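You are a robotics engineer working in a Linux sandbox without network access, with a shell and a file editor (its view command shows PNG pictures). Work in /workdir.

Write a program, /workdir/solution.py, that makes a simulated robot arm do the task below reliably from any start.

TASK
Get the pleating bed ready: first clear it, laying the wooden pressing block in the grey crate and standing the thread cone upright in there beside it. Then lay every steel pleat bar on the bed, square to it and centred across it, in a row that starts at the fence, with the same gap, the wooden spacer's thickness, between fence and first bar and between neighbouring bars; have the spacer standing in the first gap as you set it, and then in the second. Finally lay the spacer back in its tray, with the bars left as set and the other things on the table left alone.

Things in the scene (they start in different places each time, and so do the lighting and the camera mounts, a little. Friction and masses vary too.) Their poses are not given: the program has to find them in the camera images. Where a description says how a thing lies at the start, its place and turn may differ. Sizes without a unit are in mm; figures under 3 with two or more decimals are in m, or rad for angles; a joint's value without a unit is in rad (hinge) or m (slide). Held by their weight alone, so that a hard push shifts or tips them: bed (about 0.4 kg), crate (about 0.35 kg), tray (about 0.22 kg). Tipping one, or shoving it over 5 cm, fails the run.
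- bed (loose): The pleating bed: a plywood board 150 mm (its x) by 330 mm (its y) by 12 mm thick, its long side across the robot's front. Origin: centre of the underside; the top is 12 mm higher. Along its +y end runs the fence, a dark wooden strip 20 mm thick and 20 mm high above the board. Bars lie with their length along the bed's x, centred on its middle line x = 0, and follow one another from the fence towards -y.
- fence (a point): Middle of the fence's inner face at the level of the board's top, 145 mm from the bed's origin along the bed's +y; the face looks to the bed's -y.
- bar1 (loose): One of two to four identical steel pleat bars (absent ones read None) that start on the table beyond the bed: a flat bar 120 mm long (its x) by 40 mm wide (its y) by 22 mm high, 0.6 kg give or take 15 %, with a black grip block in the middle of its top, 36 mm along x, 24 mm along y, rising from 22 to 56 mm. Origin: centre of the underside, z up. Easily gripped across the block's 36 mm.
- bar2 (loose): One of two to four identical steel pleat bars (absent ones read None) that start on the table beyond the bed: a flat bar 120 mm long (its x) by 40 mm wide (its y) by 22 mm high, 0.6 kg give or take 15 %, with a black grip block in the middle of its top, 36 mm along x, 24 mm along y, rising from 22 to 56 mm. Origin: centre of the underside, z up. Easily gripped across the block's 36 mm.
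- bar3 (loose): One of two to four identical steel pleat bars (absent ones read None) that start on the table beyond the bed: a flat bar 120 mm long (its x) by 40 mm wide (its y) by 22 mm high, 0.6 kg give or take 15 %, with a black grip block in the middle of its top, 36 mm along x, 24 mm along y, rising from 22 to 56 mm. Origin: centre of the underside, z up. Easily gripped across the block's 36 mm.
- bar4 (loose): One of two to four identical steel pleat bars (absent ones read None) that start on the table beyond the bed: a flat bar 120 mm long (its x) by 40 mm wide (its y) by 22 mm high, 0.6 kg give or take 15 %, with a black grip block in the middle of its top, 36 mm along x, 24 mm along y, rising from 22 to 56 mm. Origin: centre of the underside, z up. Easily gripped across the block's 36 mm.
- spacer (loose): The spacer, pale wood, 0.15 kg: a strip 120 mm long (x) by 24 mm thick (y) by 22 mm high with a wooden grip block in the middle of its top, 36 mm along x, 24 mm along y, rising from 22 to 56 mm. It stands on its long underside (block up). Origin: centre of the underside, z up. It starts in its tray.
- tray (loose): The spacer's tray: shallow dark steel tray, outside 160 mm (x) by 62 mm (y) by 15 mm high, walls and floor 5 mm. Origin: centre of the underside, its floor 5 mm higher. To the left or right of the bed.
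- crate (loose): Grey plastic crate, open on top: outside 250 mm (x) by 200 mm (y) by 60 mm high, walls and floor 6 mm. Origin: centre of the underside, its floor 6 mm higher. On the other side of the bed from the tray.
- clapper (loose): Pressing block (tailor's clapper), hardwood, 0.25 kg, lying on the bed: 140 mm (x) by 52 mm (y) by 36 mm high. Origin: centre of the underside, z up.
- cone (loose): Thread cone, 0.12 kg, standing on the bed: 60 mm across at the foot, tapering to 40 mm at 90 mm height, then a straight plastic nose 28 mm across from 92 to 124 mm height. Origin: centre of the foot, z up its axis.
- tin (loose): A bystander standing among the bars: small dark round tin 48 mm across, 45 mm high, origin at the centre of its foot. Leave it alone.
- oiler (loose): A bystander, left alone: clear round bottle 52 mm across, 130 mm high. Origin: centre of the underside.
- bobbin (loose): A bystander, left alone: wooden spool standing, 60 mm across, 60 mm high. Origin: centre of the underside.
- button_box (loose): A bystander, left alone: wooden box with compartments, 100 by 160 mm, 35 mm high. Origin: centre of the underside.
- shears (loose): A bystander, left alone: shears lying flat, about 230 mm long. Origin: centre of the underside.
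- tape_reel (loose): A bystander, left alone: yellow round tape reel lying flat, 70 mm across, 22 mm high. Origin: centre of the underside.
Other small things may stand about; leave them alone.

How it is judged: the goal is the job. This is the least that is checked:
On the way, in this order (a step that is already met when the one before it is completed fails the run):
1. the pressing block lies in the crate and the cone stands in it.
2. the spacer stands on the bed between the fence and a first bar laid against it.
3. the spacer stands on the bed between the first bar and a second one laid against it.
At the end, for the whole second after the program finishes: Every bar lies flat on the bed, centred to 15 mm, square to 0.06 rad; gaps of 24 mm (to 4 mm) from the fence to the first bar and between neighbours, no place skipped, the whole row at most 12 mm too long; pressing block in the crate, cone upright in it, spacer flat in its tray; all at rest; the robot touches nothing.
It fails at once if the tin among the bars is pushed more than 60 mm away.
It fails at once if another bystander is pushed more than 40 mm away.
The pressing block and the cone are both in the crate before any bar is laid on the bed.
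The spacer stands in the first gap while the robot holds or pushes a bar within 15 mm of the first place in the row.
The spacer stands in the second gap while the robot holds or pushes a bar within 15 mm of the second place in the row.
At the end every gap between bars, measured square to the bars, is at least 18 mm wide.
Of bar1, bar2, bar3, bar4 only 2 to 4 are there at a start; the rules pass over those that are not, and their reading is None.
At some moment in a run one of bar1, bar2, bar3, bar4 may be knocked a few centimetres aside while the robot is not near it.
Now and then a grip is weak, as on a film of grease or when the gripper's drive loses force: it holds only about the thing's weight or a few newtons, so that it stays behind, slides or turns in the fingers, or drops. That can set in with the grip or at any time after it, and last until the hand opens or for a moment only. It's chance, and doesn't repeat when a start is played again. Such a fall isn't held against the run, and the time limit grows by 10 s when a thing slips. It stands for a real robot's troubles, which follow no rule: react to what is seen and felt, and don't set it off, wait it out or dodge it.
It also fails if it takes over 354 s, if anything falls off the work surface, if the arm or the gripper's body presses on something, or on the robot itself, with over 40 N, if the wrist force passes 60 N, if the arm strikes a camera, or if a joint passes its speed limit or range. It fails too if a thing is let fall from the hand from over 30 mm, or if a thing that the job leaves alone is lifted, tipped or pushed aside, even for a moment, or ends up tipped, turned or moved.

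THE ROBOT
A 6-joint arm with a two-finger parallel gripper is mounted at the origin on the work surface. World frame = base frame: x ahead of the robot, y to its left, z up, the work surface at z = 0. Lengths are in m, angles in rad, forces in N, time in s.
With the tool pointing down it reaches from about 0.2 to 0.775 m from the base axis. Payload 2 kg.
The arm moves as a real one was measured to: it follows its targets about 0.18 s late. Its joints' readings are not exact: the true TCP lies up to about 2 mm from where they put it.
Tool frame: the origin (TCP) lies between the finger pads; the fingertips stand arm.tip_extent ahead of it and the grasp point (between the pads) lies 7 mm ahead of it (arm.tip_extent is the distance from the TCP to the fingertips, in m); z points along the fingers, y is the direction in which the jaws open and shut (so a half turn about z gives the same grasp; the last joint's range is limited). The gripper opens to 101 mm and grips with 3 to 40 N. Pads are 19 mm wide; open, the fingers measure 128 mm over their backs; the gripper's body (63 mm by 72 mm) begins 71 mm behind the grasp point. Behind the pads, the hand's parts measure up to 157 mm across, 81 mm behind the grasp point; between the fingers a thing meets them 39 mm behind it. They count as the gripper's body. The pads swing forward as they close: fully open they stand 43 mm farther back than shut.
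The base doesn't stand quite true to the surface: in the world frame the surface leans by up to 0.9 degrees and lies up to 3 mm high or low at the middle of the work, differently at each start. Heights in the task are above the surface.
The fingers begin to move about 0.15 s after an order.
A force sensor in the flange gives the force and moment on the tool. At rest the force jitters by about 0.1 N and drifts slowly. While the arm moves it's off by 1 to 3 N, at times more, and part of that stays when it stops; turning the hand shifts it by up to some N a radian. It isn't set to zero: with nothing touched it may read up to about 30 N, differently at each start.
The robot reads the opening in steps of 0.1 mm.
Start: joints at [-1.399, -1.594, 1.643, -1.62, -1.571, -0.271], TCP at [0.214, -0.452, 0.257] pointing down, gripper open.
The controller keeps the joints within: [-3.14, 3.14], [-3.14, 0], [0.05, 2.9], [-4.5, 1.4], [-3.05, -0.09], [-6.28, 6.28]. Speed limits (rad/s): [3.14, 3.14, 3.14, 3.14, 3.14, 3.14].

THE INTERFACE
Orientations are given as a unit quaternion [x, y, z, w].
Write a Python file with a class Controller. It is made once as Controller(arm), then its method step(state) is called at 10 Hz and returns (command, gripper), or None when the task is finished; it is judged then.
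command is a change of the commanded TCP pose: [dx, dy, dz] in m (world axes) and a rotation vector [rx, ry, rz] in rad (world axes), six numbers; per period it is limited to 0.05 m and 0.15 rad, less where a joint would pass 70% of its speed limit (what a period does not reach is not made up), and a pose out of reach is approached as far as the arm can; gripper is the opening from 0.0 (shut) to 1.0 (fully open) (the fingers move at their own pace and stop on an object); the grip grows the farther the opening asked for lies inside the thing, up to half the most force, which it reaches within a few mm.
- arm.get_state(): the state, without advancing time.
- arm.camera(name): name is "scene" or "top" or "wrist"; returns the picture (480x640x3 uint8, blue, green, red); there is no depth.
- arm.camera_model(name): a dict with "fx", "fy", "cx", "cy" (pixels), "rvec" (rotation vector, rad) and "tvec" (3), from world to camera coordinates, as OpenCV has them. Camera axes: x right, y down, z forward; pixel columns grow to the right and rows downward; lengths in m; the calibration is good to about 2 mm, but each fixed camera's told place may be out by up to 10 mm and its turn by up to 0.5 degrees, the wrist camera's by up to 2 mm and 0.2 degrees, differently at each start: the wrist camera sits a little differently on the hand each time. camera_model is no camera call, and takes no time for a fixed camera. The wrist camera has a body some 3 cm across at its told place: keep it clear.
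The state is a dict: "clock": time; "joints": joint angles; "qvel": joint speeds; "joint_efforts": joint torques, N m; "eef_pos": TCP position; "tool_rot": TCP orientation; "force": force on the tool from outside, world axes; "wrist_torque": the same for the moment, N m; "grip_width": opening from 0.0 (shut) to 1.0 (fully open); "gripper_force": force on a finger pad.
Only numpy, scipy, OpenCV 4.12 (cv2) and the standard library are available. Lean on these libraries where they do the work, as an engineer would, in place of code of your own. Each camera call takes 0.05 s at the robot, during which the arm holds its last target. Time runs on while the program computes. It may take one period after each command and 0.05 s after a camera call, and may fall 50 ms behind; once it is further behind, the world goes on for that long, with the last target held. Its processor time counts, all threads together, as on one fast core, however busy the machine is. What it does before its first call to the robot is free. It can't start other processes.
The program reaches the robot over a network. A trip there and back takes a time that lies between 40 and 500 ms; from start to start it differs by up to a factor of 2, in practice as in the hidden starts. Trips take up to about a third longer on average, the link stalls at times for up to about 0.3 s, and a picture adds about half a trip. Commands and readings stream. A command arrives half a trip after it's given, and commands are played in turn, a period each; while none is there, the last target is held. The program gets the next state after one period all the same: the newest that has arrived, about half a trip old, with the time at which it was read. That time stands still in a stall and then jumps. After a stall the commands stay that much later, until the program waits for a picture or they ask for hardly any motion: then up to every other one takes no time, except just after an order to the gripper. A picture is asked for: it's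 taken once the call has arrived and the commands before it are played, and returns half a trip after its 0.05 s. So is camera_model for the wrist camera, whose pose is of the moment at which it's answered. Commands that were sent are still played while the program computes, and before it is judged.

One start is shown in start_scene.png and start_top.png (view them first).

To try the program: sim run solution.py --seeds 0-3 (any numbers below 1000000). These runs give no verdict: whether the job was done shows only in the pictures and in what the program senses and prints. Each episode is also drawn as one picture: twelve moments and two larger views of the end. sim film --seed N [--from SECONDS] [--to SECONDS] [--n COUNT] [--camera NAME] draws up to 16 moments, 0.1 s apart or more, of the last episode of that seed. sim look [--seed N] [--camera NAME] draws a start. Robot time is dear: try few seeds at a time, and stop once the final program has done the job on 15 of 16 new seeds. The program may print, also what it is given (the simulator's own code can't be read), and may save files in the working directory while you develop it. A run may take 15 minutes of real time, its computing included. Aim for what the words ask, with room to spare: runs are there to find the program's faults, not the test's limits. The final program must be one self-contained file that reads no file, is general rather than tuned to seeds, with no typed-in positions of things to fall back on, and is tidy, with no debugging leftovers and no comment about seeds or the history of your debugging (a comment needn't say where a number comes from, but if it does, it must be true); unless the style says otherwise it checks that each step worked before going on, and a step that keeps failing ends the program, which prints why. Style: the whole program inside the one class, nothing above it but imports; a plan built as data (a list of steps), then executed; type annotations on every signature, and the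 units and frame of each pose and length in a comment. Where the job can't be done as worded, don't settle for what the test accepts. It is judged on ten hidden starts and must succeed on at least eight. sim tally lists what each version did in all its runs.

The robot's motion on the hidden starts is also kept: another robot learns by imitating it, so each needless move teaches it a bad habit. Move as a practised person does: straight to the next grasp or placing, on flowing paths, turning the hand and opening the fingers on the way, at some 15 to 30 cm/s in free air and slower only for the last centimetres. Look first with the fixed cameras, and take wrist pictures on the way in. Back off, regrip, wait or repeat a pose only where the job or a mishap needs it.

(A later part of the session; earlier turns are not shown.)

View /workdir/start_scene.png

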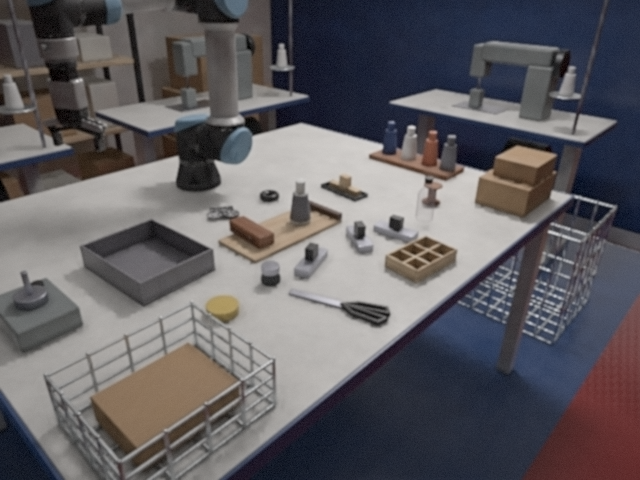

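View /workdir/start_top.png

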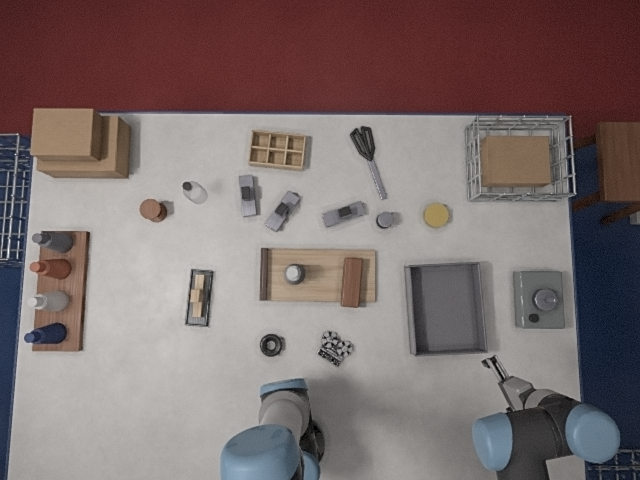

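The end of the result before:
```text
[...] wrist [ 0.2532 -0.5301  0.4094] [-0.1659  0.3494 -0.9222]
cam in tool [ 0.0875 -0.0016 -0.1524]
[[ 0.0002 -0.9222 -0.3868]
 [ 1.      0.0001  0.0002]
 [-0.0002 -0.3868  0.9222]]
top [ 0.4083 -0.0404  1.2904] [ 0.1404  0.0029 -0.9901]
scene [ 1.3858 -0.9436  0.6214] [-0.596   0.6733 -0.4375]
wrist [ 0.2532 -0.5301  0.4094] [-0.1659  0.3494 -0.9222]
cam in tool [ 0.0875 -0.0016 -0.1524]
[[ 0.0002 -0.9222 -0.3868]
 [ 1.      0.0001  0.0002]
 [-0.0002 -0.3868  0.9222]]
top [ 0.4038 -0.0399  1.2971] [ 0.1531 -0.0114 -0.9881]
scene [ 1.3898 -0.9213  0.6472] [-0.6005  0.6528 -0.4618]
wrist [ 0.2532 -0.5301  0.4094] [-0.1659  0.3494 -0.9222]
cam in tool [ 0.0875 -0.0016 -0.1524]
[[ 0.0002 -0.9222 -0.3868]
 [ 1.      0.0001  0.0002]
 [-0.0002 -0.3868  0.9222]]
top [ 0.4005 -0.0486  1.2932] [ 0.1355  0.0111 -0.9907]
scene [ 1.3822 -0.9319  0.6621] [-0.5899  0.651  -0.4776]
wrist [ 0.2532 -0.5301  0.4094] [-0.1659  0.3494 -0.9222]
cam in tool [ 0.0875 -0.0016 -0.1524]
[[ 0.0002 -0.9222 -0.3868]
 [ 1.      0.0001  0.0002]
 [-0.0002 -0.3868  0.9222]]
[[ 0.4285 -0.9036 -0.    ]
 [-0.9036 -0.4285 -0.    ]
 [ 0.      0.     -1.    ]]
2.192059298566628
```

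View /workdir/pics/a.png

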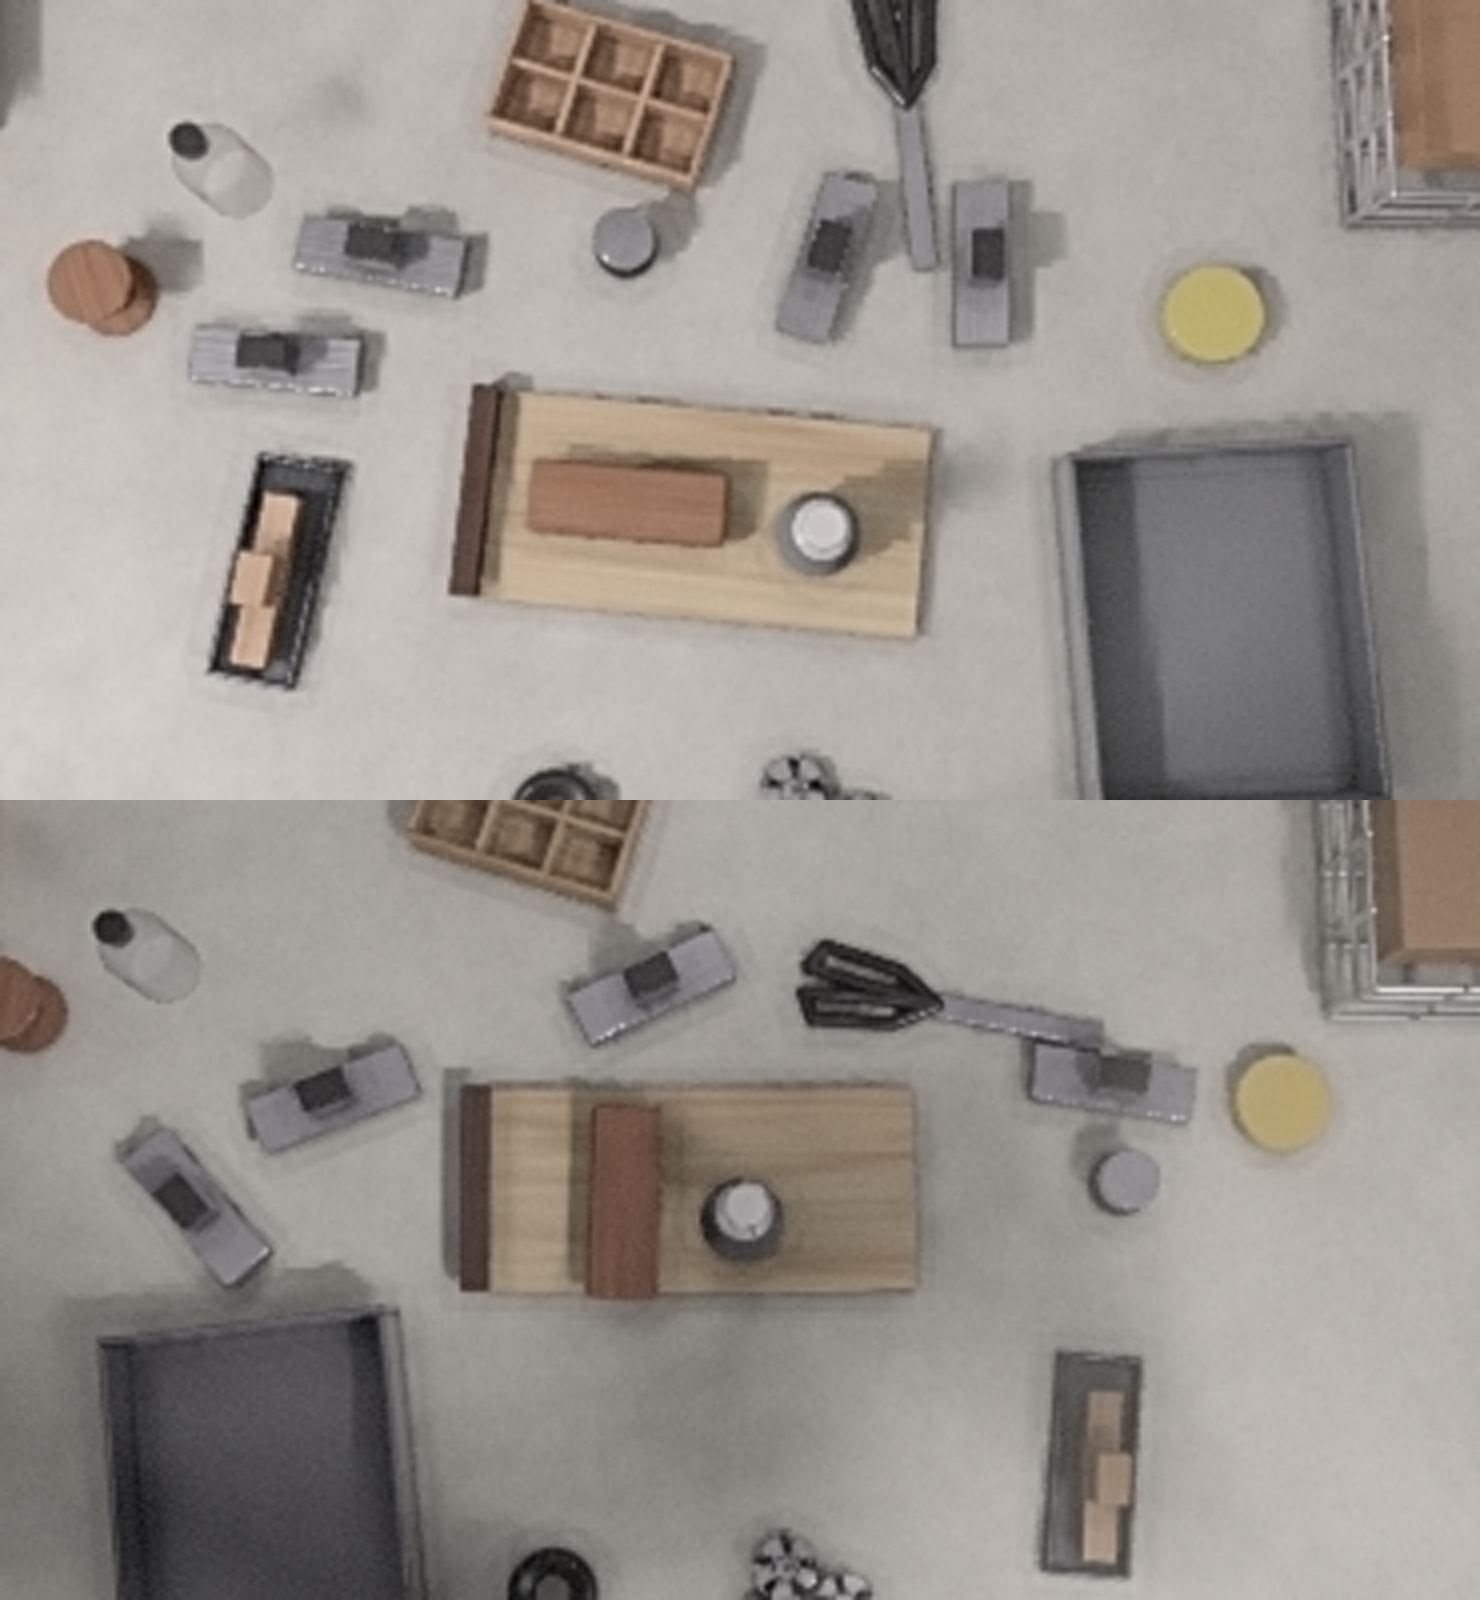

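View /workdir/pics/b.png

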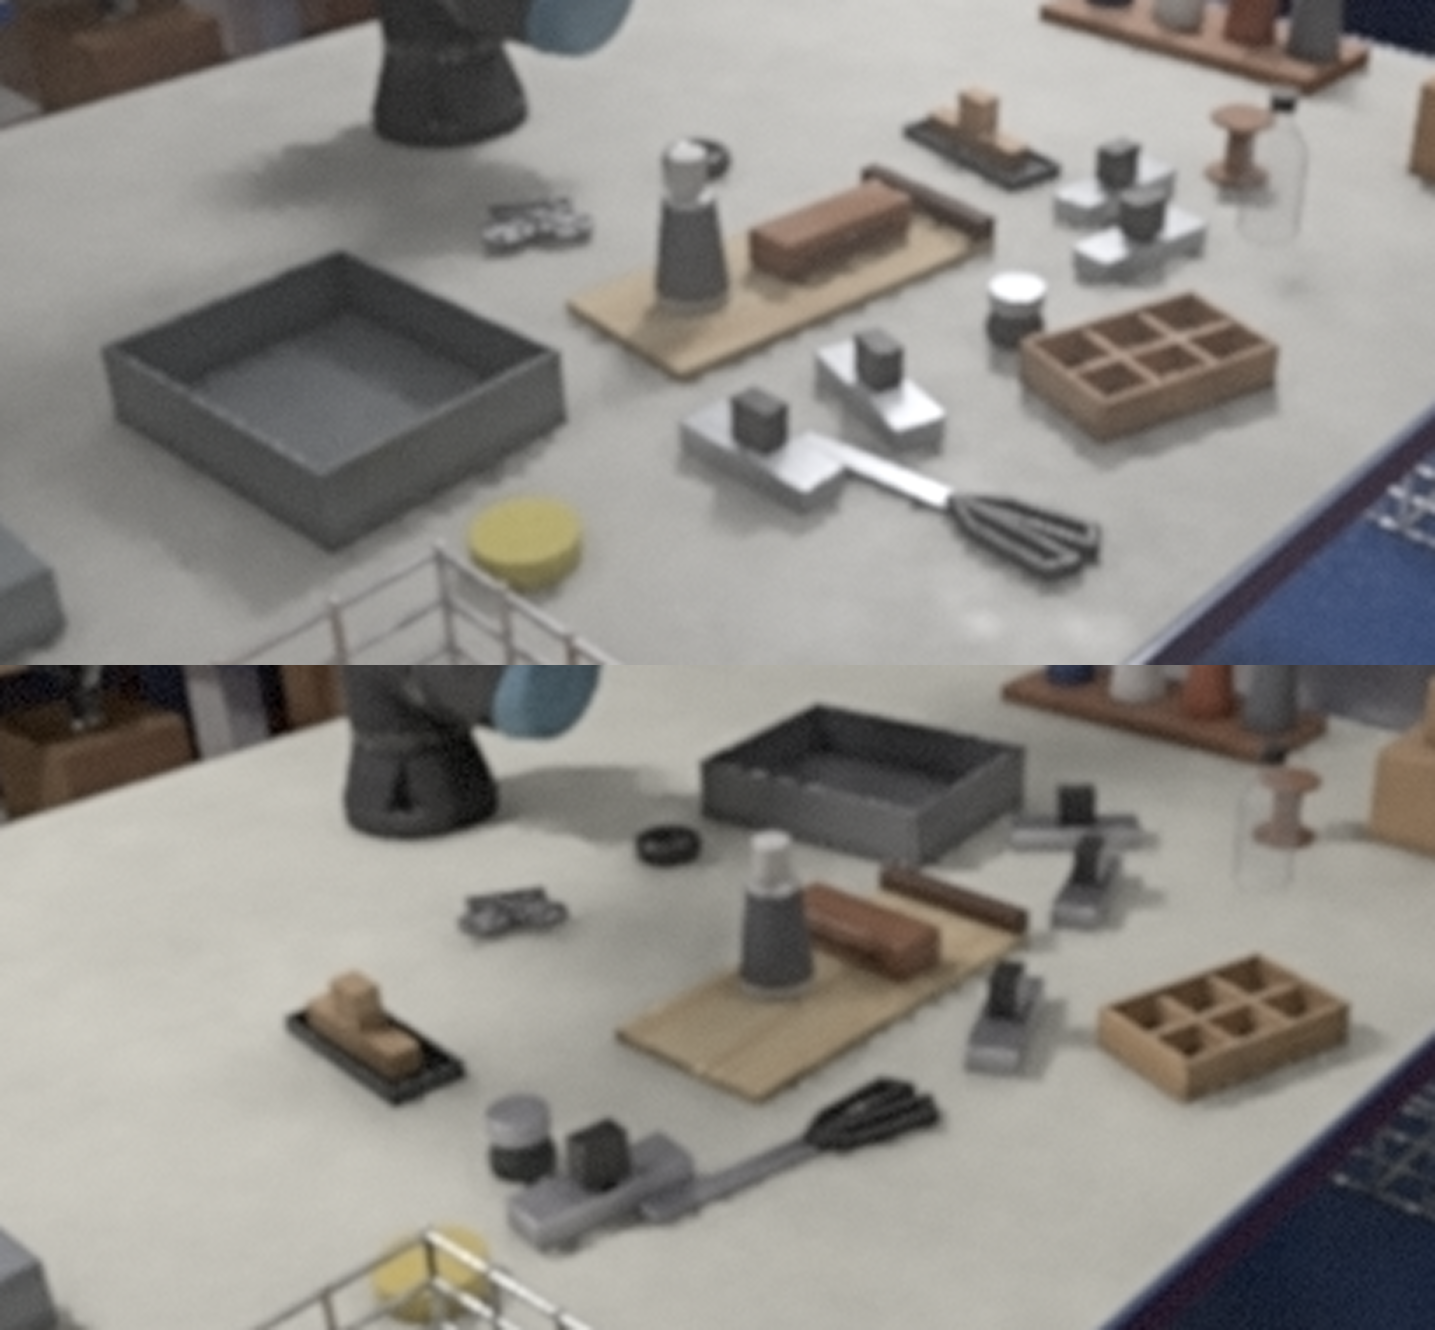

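```bash
cd /workdir; cat > dev/col.py <<'E'
import pickle,cv2,numpy as np
out=[]
for i in (0,4,6,9,19,20):
    d=pickle.load(open(f'data/s{i}.pkl','rb'))
    im=cv2.GaussianBlur(d['top'][0].astype(np.float32),(0,0),0.8)[120:390,80:520]
    lg=np.log(im+8); lg-=np.median(lg.reshape(-1,3),0)
    warm=lg[...,2]-lg[...,0]; red=lg[...,2]-2*lg[...,1]+lg[...,0]; L=lg.mean(2)
    f=lambda a,lo,hi:cv2.applyColorMap(np.clip((a-lo)/(hi-lo)*255,0,255).astype(np.uint8),cv2.COLORMAP_JET)
    out.append(np.hstack([f(warm,-.2,.8),f(red,-.3,.3),f(L,-1.5,.5)]))
cv2.imwrite('pics/a.png',np.vstack(out))
E
python3 dev/col.py
```

View /workdir/pics/a.png

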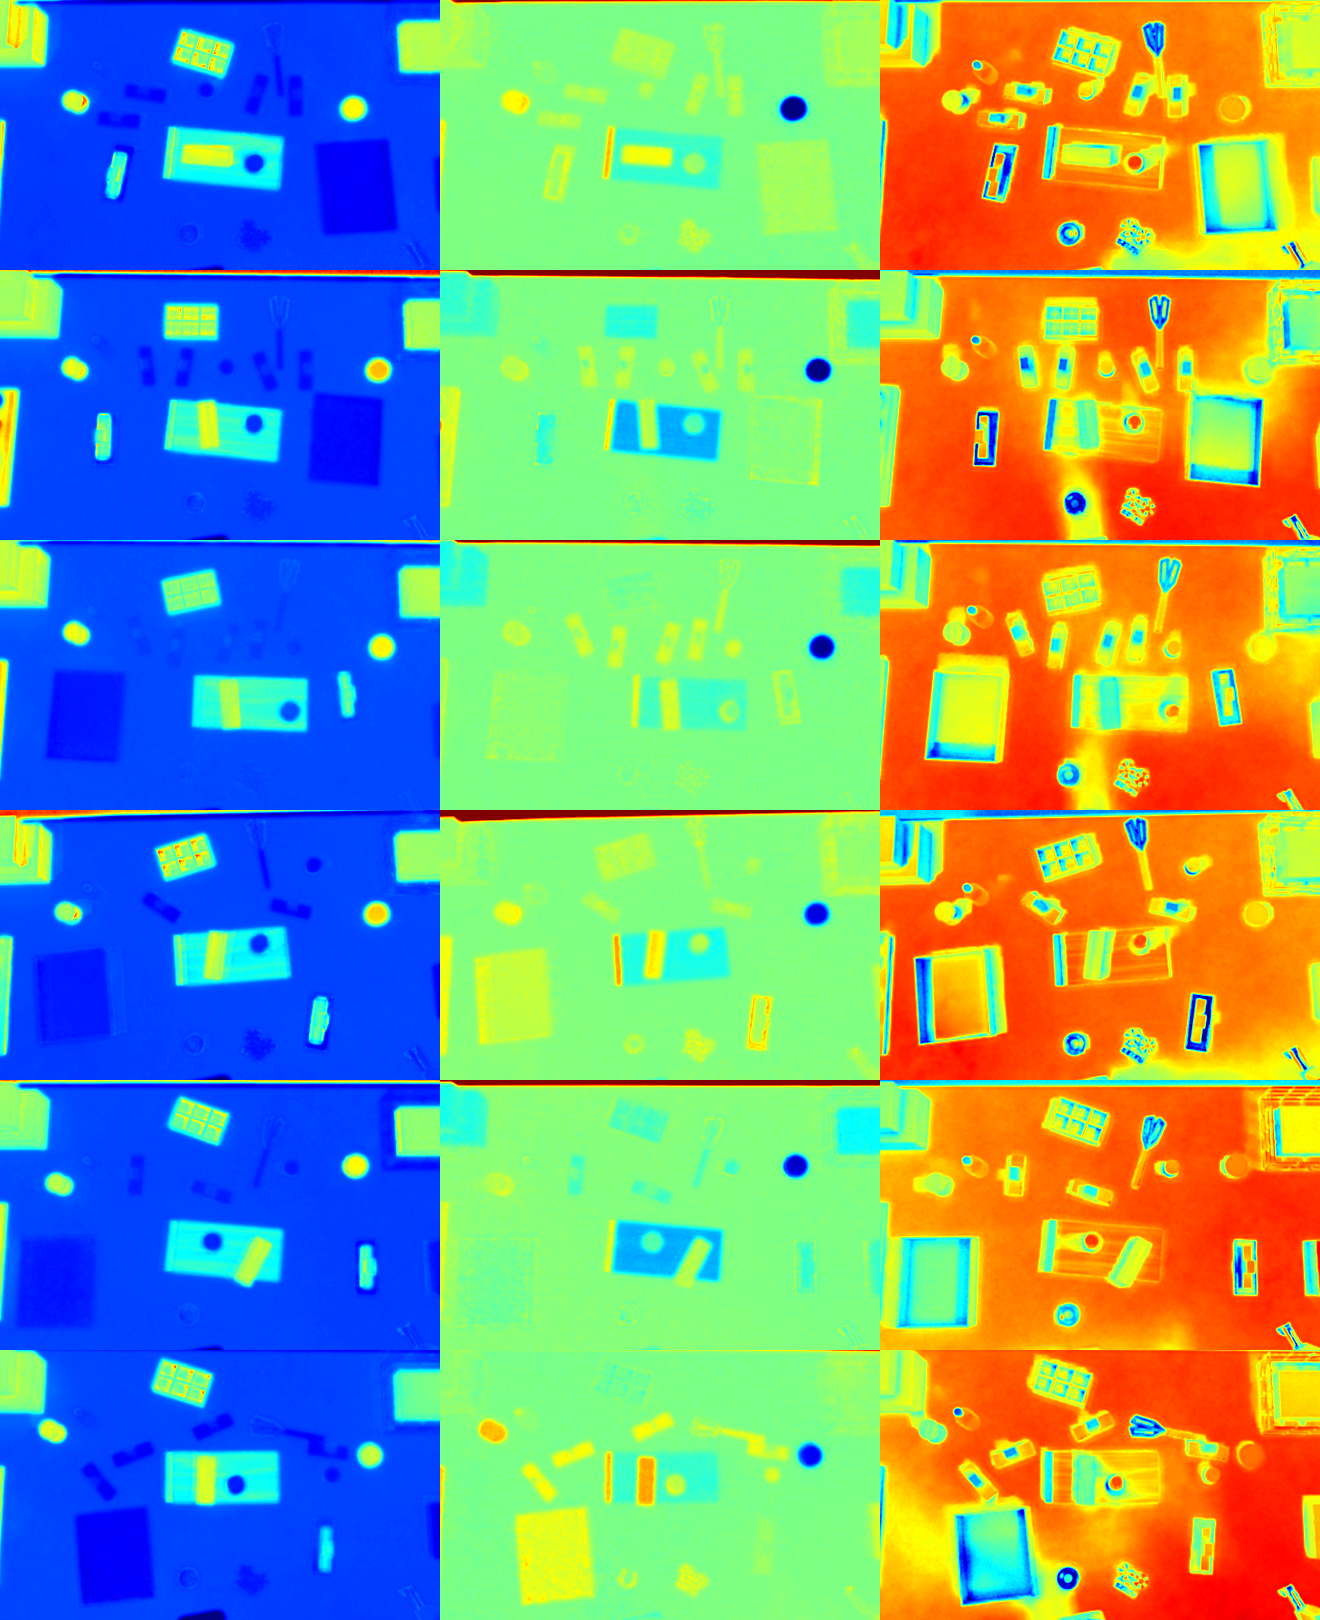

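```bash
cd /workdir; ls . dev data | head -50; cat > dev/p0.py <<'E'
from __future__ import annotations
import itertools
from dataclasses import dataclass
import cv2
import numpy as np
from scipy.spatial.transform import Rotation

class Per:
    BOXES = {
        "bed": [(-75, -165, 0, 75, 165, 12), (-75, 145, 12, 75, 165, 32)],
        "bar": [(-60, -20, 0, 60, 20, 22), (-18, -12, 22, 18, 12, 56)],
        "spacer": [(-60, -12, 0, 60, 12, 22), (-18, -12, 22, 18, 12, 56)],
        "clapper": [(-70, -26, 0, 70, 26, 36)],
        "cone": [(-27, -27, 0, 27, 27, 45), (-22, -22, 45, 22, 22, 92), (-14, -14, 92, 14, 14, 124)],
        "tray": [(-80, -31, 0, 80, 31, 5), (-80, -31, 0, -75, 31, 15), (75, -31, 0, 80, 31, 15),
                 (-80, -31, 0, 80, -26, 15), (-80, 26, 0, 80, 31, 15)],
        "crate": [(-125, -100, 0, 125, 100, 6), (-125, -100, 0, -119, 100, 60), (119, -100, 0, 125, 100, 60),
                  (-125, -100, 0, 125, -94, 60), (-125, 94, 0, 125, 100, 60)],
    }
    @dataclass(eq=False)
    class Thing:
        kind: str
        pose: np.ndarray
        score: float = 0.

    class View:
        def __init__(self, image, model, pose):
            self.image=image
            self.pose = pose
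            self.focal = np.array([model["fx"], model["fy"]])
            self.centre = np.array([model["cx"], model["cy"]])
            log = np.log(cv2.GaussianBlur(image.astype(np.float32), (0, 0), 0.7) + 12)
            mix = np.array([[1/3, 1/3, 1/3], [-1, 0, 1], [1, -2, 1]], np.float32)
            self.tone = cv2.transform(log, mix)
            gx = cv2.Sobel(self.tone, -1, 1, 0, scale=1/8); gy = cv2.Sobel(self.tone, -1, 0, 1, scale=1/8)
            ones = np.ones((1, 3), np.float32)
            xx, yy, xy = (cv2.transform(a, ones) for a in (gx*gx, gy*gy, gx*gy))
            norm = xx + yy + 0.025**2
            self.grain = cv2.merge([(xx-yy)/norm, 2*xy/norm])
            self.free = np.zeros(image.shape[:2], np.uint8); self.free[4:-4,4:-4]=1
        def project(self, p):
            q = (p - self.pose[:3, 3]) @ self.pose[:3, :3]
            return q[..., :2] / np.maximum(q[..., 2:],1e-3) * self.focal + self.centre
        def lift(self, px, z):
            px=np.asarray(px,float)
            ray = np.concatenate([(px - self.centre) / self.focal, np.ones(px.shape[:-1] + (1,))], -1) @ self.pose[:3, :3].T
            return self.pose[:3, 3] + ray * (z - self.pose[2, 3]) / ray[..., 2:]
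        @staticmethod
        def read(layer, px):
            ij = np.rint(px).astype(int)
            return layer[np.clip(ij[..., 1], 0, layer.shape[0]-1), np.clip(ij[..., 0], 0, layer.shape[1]-1)]

    def __init__(self):
        self.boxes = {k: np.array(b, float).reshape(-1, 2, 3) / 1000 for k, b in self.BOXES.items()}
        self.edges = {k: self.box_edges(b, 0.008 if k=='crate' else 0.004) for k, b in self.boxes.items()}
    @staticmethod
    def frame(x=0., y=0., z=0., yaw=0.):
        c, s = np.cos(yaw), np.sin(yaw)
        return np.array([[c, -s, 0, x], [s, c, 0, y], [0, 0, 1, z], [0, 0, 0, 1.]])
    @staticmethod
    def apply(T, p): return p @ T[:3, :3].T + T[:3, 3]
    @staticmethod
    def campose(m):
        T=np.eye(4); T[:3,:3]=cv2.Rodrigues(np.asarray(m['rvec'],float))[0]; T[:3,3]=m['tvec']; return np.linalg.inv(T)
    @staticmethod
    def box_edges(boxes, pitch):
        points, along = [], []
        for box, axis, i, j in itertools.product(boxes, range(3), (0, 1), (0, 1)):
            u, v = (axis + 1) % 3, (axis + 2) % 3
            ticks = (np.arange(-50, 50) + .5) * pitch
            ticks = ticks[(ticks > box[0, axis] + .0015) & (ticks < box[1, axis] - .0015)]
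            p = np.zeros((len(ticks), 3)); p[:, axis], p[:, u], p[:, v] = ticks, box[i, u], box[j, v]
            filled = np.zeros(len(p), int)
            for du, dv in itertools.product((-1e-4, 1e-4), repeat=2):
                q = (p + du * np.eye(3)[u] + dv * np.eye(3)[v])[:, None]
                filled += ((q > boxes[:, 0]) & (q < boxes[:, 1])).all(2).any(1)
            points.append(p[filled % 2 == 1]); along.append(np.tile(np.eye(3)[axis], (len(points[-1]), 1)))
        rows = np.unique(np.hstack([np.vstack(points), np.vstack(along)]).round(6), axis=0)
        return rows[:, :3], rows[:, 3:]
    @staticmethod
    def cone_edges(eye):
        a = np.linspace(0, 2*np.pi, 40, endpoint=False)
        out = np.stack([np.cos(a), np.sin(a), 0*a], 1)
        P, D = [], []
        for r, z in ((.014, .124), (.020, .091), (.030, .001)):
            P.append(out*r + [0, 0, z]); D.append(np.cross([0, 0, 1], out))
        rho, bearing = np.hypot(*eye[:2]), np.arctan2(eye[1], eye[0])
        for r0, z0, r1, z1 in ((.030, 0, .020, .090), (.014, .092, .014, .124)):
            c = (r0 + (r1-r0)*(eye[2]-z0)/(z1-z0)) / max(rho,1e-6)
            for side in (-1, 1) if abs(c) < .9 else ():
                b = bearing + side*np.arccos(c)
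                p0, p1 = np.array([r0*np.cos(b), r0*np.sin(b), z0]), np.array([r1*np.cos(b), r1*np.sin(b), z1])
                n = int((z1-z0)/.006)
                P.append(np.linspace(p0, p1, n+2)[1:-1]); D.append(np.tile((p1-p0)/np.linalg.norm(p1-p0), (n, 1)))
        P, D = np.vstack(P), np.vstack(D)
        ray = eye - P; ray /= np.linalg.norm(ray, axis=1, keepdims=True)
        q = P[:, None] + ray[:, None]*np.arange(.002, .14, .002)[:, None]
        rad = np.interp(q[..., 2], [0, .09, .092, .124], [.03, .02, .014, .014], left=0, right=0)
        ok = ~(np.hypot(q[..., 0], q[..., 1]) < rad - 3e-4).any(1)
        return P[ok], D[ok]
    def hidden(self, kind, pose, eye, pts, margin):
        inv = np.linalg.inv(pose)
        p, e = self.apply(inv, pts), self.apply(inv, eye)
        b = self.boxes[kind] + np.array([-margin, margin])[:, None]
        t = (b[None] - p[:, None, None]) / (e - p + 1e-12)[:, None, None]
        return (np.maximum(t.min(2).max(2), 0) < np.minimum(t.max(2).min(2), 1)).any(1)
    def outline(self, view, kind, pose, others=()):
        eye = view.pose[:3, 3]
        p, d = self.cone_edges(self.apply(np.linalg.inv(pose), eye)) if kind == "cone" else self.edges[kind]
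        p, d = self.apply(pose, p), d @ pose[:3, :3].T
        px = view.project(p)
        t = view.project(p + d*1e-3) - px
        n = np.linalg.norm(t, axis=1)
        ok = (view.read(view.free, px) > 0) & (n * np.linalg.norm(p - eye, axis=1) > .35e-3 * view.focal[0])
        if kind != "cone": ok &= ~self.hidden(kind, pose, eye, p, -2e-5)
        for o in others: ok &= ~self.hidden(o.kind, o.pose, eye, p, .001)
        return p[ok], t[ok][:, ::-1] * [-1, 1] / n[ok, None]
    def search(self, view, kind, pose, reach, pitch, turns, others=()):
        g = np.arange(-round(reach/pitch), round(reach/pitch)+1) * pitch
        shifts = np.stack(np.meshgrid(g, g, [0.]), -1).reshape(-1, 3)
        blur = .5 * pitch * view.focal[0] / np.linalg.norm(pose[:3, 3] - view.pose[:3, 3])
        grain = cv2.GaussianBlur(view.grain, (0, 0), blur) if blur > .6 else view.grain
        best, top = pose, -1
        for a in turns:
            T = pose.copy(); T[:3, :3] = self.frame(yaw=a)[:3, :3] @ pose[:3, :3]
            p, n = self.outline(view, kind, T, others)
            if len(p) < 10: continue
            k = 1 + len(p)//130; p, n = p[::k], n[::k]
            want = np.stack([n[:, 0]**2 - n[:, 1]**2, 2*n[:, 0]*n[:, 1]], 1)
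            s = np.einsum('spk,pk->s', view.read(grain, view.project(p + shifts[:, None])), want) / len(p)
            if s.max() > top:
                top, best = s.max(), T; T[:3, 3] += shifts[s.argmax()]
        return best, top
    def refine(self, view, kind, pose, sigma, others=(), spans=(4, 3, 2)):
        total = np.zeros(6); pose = pose.copy()
        for span in spans:
            p, n = self.outline(view, kind, pose, others)
            if len(p) < 12: return pose, 0., None
            px = view.project(p)
            s = np.arange(-span - 1, span + 1.01, .5)
            prof = 0
            for side in (-1.2, 0, 1.2):
                at = px[:, None] + s[:, None]*n[:, None] + side*(n[:, ::-1]*[-1, 1])[:, None]
                prof = prof + cv2.remap(view.tone, at.astype(np.float32), None, cv2.INTER_LINEAR) / 3
            g = np.linalg.norm(prof[:, 2:] - prof[:, :-2], axis=2)
            a, b, c = g[:, :-2], g[:, 1:-1], g[:, 2:]
            merit = ((b >= a) & (b > c) & (b > .012)) * b / (b + .03) * np.exp(-.5*(s[2:-2]/span)**2)
            k = merit.argmax(1); i = np.arange(len(p))
            a, b, c = a[i, k], b[i, k], c[i, k]
            off = s[2:-2][k] + .25*np.clip((c - a)/np.maximum(2*b - a - c, 1e-9),-1,1)
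            w0 = (merit[i, k] > 0) * b / (b + .03)
            moves = [np.tile(e, (len(p), 1)) for e in np.eye(3)] + [np.cross(e, p - pose[:3, 3]) for e in np.eye(3)]
            J = np.stack([((view.project(p + 1e-5*m) - px)*n).sum(1)/1e-5 for m in moves], 1)
            x = np.zeros(6); prior = np.diag(1/np.asarray(sigma)**2)
            for scale in (span, span/2, span/3, span/4):
                w = w0 / (1 + ((off - J@x)/scale)**2)**2 / 4
                H = J.T @ (J*w[:, None]) + prior
                x = np.linalg.solve(H, J.T @ (w*off) - prior@total)
            total += x
            pose[:3, 3] += x[:3]; pose[:3, :3] = Rotation.from_rotvec(x[3:]).as_matrix() @ pose[:3, :3]
        r=off - J@x
        self.dbg=(px+n*off[:,None],r,w0)
        return pose, float(np.mean((np.abs(r) < 1) & (w0 > 0))), np.sqrt(np.diag(np.linalg.inv(H)))
    def blobs(self, view, mask, z, opening):
        k = max(1, int(round(opening * view.focal[0] / view.pose[2, 3])))|1
        mask = cv2.morphologyEx(mask.astype(np.uint8), cv2.MORPH_OPEN, cv2.getStructuringElement(cv2.MORPH_ELLIPSE, (k, k)))
        out = []
        for c in cv2.findContours(mask, cv2.RETR_EXTERNAL, cv2.CHAIN_APPROX_SIMPLE)[0]:
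            (x, y), (a, b), deg = cv2.minAreaRect((view.lift(c[:, 0], z)[:, :2]).astype(np.float32))
            if x > 0.1 and .2 < np.hypot(x, y) < .85:
                out.append((self.frame(x, y, 0, np.radians(deg + 90*(a < b))), max(a, b), min(a, b)))
        return out
    def find(self, view, kind, seeds, reach, turns, others=()):
        out = []
        for T in seeds:
            T, s = self.search(view, kind, T, reach, max(.003, reach/5), turns, others)
            T, q, _ = self.refine(view, kind, T, [.01, .01, 1e-6, 1e-6, 1e-6, .2], others, (3, 2, 1.5))
            T, s = self.search(view, kind, T, 0, .001, [0], others)
            out.append(self.Thing(kind, T, s))
        return sorted(out, key=lambda t: -t.score)
    def survey(self, view):
        gx, gy = np.meshgrid(np.linspace(.25, .75, 30), np.linspace(-.5, .5, 60))
        table = np.median(view.read(view.tone, view.project(np.stack([gx, gy, 0*gx], -1))).reshape(-1, 3), 0)
        light, warm, red = cv2.split(view.tone - table)
        few = np.linspace(-.09, .09, 7)
        wood = self.blobs(view, warm > .12, .012, .008)
        seeds = [T @ self.frame(yaw=a) for T, a_, b in wood if .28 < a_ < .42 and .12 < b < .24 for a in (-np.pi/2, np.pi/2)]
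        R = {}
        R['bed'] = self.find(view, "bed", seeds, .025, np.linspace(-.15,.15,11)); bed = R['bed'][0]
        on = np.zeros(light.shape, np.uint8)
        cv2.fillConvexPoly(on, np.rint(view.project(self.apply(bed.pose, np.array([[-.07, -.16, .012], [.07, -.16, .012], [.07, .14, .012], [-.07, .14, .012]])))).astype(np.int32), 1)
        hue = warm + red
        up = self.frame(z=.012)
        near = lambda T: np.linalg.norm(T[:2, 3] - bed.pose[:2, 3]) < .18
        R['clapper'] = self.find(view, "clapper", [up@T for T, a, b in self.blobs(view, hue > np.median(hue[on > 0]) + .13, .048, .035) if near(T) and a > .09], .015, few*2)
        R['cone'] = self.find(view, "cone", [up@T for T, a, b in self.blobs(view, (warm < .12) & (on > 0), .06, .025)], .015, [0])
        R['spacer'] = self.find(view, "spacer", [self.frame(z=.005)@T for T, a, b in self.blobs(view, warm > .12, .027, .008) if .09 < a < .15 and b < .06], .012, few*2)
        R['tray'] = self.find(view, "tray", [self.frame(z=-.005)@R['spacer'][0].pose], .015, few*2, R['spacer'][:1])
        side = -np.sign(self.apply(np.linalg.inv(bed.pose), R['tray'][0].pose[:3, 3])[1])
        T, _ = self.search(view, "crate", self.frame(bed.pose[0, 3], bed.pose[1, 3] + side*.38), .18, .009, np.linspace(-.36, .36, 13))
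        R['crate'] = self.find(view, "crate", [T], .012, few/2)
        pit = cv2.morphologyEx(light, cv2.MORPH_BLACKHAT, np.ones((19, 19), np.uint8))
        pit = cv2.GaussianBlur(cv2.erode(pit, np.ones((5, 5), np.uint8)), (0, 0), 1.5)
        ys, xs = np.nonzero((pit == cv2.dilate(pit, np.ones((13, 13), np.uint8))) & (pit > .25) & (warm < .12))
        P = view.lift(np.stack([xs, ys], 1), .05)
        seeds = [self.frame(x, y) for x, y, _ in P if x > bed.pose[0,3]-.1 and .2 < np.hypot(x, y) < .85]
        R['bar'] = self.find(view, "bar", seeds, .006, np.arange(0, np.pi, .1))
        return R
    def draw(self, im, view, kind, pose, k, col=(0,255,0), others=(), o=(0,0)):
        p, n = self.outline(view, kind, pose, others)
        for q in view.project(p): cv2.circle(im, tuple(np.rint(((q-o+.5)*k-.5)).astype(int)), 1, col, -1)
E
cat > dev/t0.py <<'E'
import sys,pickle,time; sys.path.insert(0,'dev')
from p0 import *
P=Per(); ims=[]
for i in range(24):
    d=pickle.load(open(f'data/s{i}.pkl','rb'))
    t=time.process_time()
    v=P.View(d['top'][0],d['top'][1],P.campose(d['top'][1])); R=P.survey(v)
    print(i,'%.2f'%(time.process_time()-t),' | '.join(k+' '+' '.join('%.2f'%t.score for t in R[k][:6]) for k in R),len(R['bar']))
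    im=cv2.resize(v.image[140:390,80:520],None,fx=2,fy=2,interpolation=cv2.INTER_CUBIC)
    for k in R:
        for t in (R[k][:1] if k!='bar' else [t for t in R[k] if t.score>.45]): P.draw(im,v,k,t.pose,2,o=(80,140))
    ims.append(im)
for j in range(3): cv2.imwrite(f'pics/tops{j}.png',np.vstack([np.hstack(ims[j*8+i*2:j*8+i*2+2]) for i in range(4)]))
E
OMP_NUM_THREADS=1 python3 dev/t0.py
```

View /workdir/pics/tops2.png

```text
.:
data
dev
o.txt
pics
start_scene.png
start_top.png

data:
s0.pkl
s1.pkl
s10.pkl
s11.pkl
s12.pkl
s13.pkl
s14.pkl
s15.pkl
s16.pkl
s17.pkl
s18.pkl
s19.pkl
s2.pkl
s20.pkl
s21.pkl
s22.pkl
s23.pkl
s3.pkl
s4.pkl
s5.pkl
s6.pkl
s7.pkl
s8.pkl
s9.pkl

dev:
col.py
probe.py
0 0.45 bed 0.79 0.78 0.76 0.69 | clapper 0.82 | cone 0.82 | spacer 0.79 | tray 0.75 | crate 0.77 | bar 0.72 0.65 0.48 0.39 0.31 0.26 9
1 0.42 bed 0.84 0.70 0.64 0.63 | clapper 0.84 | cone 0.78 | spacer 0.80 | tray 0.87 | crate 0.63 | bar 0.65 0.62 0.46 0.34 0.30 0.21 8
2 0.57 bed 0.79 0.77 0.77 0.66 | clapper 0.25 | cone 0.73 0.50 | spacer 0.77 | tray 0.88 | crate 0.88 | bar 0.79 0.68 0.45 0.40 0.38 0.37 18
3 0.47 bed 0.76 0.74 0.67 0.64 | clapper  | cone 0.72 0.64 | spacer 0.78 | tray 0.81 | crate -1.00 | bar 0.66 0.64 0.58 0.58 0.47 0.47 22
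4 0.49 bed 0.82 0.67 0.63 0.60 | clapper 0.86 | cone 0.87 | spacer 0.77 | tray 0.86 | crate 0.84 | bar 0.81 0.74 0.71 0.71 0.45 0.24 14
5 0.49 bed 0.80 0.79 0.79 0.68 | clapper 0.63 | cone 0.78 | spacer 0.80 | tray 0.89 | crate 0.84 | bar 0.71 0.70 0.41 0.39 0.34 0.32 13
6 0.50 bed 0.82 0.69 0.64 0.62 | clapper 0.85 | cone 0.74 | spacer 0.80 | tray 0.79 | crate 0.83 | bar 0.68 0.66 0.65 0.64 0.34 0.24 14
7 0.52 bed 0.82 0.71 0.70 0.67 | clapper 0.70 | cone 0.80 | spacer 0.73 | tray 0.76 | crate 0.86 | bar 0.66 0.62 0.53 0.45 0.31 0.28 15
8 0.38 bed 0.81 0.72 0.63 0.61 | clapper 0.68 | cone 0.85 | spacer 0.73 | tray 0.86 | crate 0.78 | bar 0.73 0.66 0.30 0.27 0.25 0.23 9
9 0.37 bed 0.77 0.76 0.76 0.66 | clapper 0.78 | cone 0.71 | spacer 0.78 | tray 0.90 | crate 0.84 | bar 0.71 0.54 0.48 0.40 0.21 0.17 7
10 0.46 bed 0.76 0.66 0.64 0.62 | clapper 0.72 | cone 0.79 | spacer 0.74 | tray 0.74 | crate 0.78 | bar 0.75 0.73 0.65 0.30 0.29 0.27 12
11 0.32 bed 0.84 0.70 0.65 0.61 | clapper 0.70 | cone 0.81 | spacer 0.84 | tray 0.87 | crate 0.39 | bar 0.63 0.58 0.33 0.23 4
12 0.60 bed 0.81 0.71 0.66 0.65 | clapper 0.78 | cone 0.83 | spacer 0.75 | tray 0.90 | crate 0.76 | bar 0.63 0.61 0.54 0.43 0.35 0.33 21
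13 0.43 bed 0.79 0.77 0.76 0.63 | clapper  | cone 0.76 0.45 | spacer 0.63 | tray 0.77 | crate 0.31 | bar 0.67 0.64 0.48 0.43 0.36 0.29 10
14 0.46 bed 0.82 0.71 0.63 0.62 | clapper 0.68 | cone 0.77 | spacer 0.86 | tray 0.83 | crate 0.84 | bar 0.63 0.57 0.50 0.47 0.38 0.32 12
15 0.47 bed 0.80 0.71 0.70 0.69 | clapper 0.72 | cone 0.82 | spacer 0.81 | tray 0.72 | crate 0.85 | bar 0.62 0.51 0.48 0.45 0.37 0.30 11
16 0.43 bed 0.81 0.72 0.72 0.70 | clapper 0.75 | cone 0.79 | spacer 0.82 | tray 0.85 | crate 0.75 | bar 0.63 0.62 0.56 0.53 0.28 0.24 10
17 0.52 bed 0.73 0.72 0.67 0.57 | clapper 0.73 | cone 0.78 | spacer 0.79 | tray 0.91 | crate 0.83 | bar 0.80 0.60 0.47 0.40 0.36 0.33 14
18 0.38 bed 0.78 0.78 0.65 0.62 | clapper 0.76 | cone 0.84 | spacer 0.78 | tray 0.91 | crate 0.28 | bar 0.64 0.63 0.33 0.26 0.24 0.23 8
19 0.43 bed 0.77 0.71 0.69 0.62 | clapper 0.73 | cone 0.80 | spacer 0.78 | tray 0.83 | crate 0.85 | bar 0.72 0.66 0.38 0.38 0.35 0.25 10
20 0.40 bed 0.78 0.68 0.66 0.62 | clapper 0.85 | cone 0.85 | spacer 0.76 | tray 0.76 | crate 0.30 | bar 0.74 0.72 0.62 0.52 0.39 0.36 8
21 0.62 bed 0.84 0.70 0.63 0.59 | clapper 0.76 | cone 0.73 | spacer 0.79 | tray 0.87 | crate 0.60 | bar 0.53 0.50 0.48 0.47 0.31 0.29 24
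22 0.56 bed 0.78 0.73 0.65 0.64 | clapper 0.79 | cone 0.75 | spacer 0.77 | tray 0.82 | crate 0.86 | bar 0.66 0.65 0.58 0.54 0.47 0.45 19
23 0.50 bed 0.86 0.72 0.64 0.63 | clapper 0.85 | cone 0.86 | spacer 0.83 | tray 0.83 | crate 0.76 | bar 0.67 0.62 0.56 0.46 0.43 0.40 15
```

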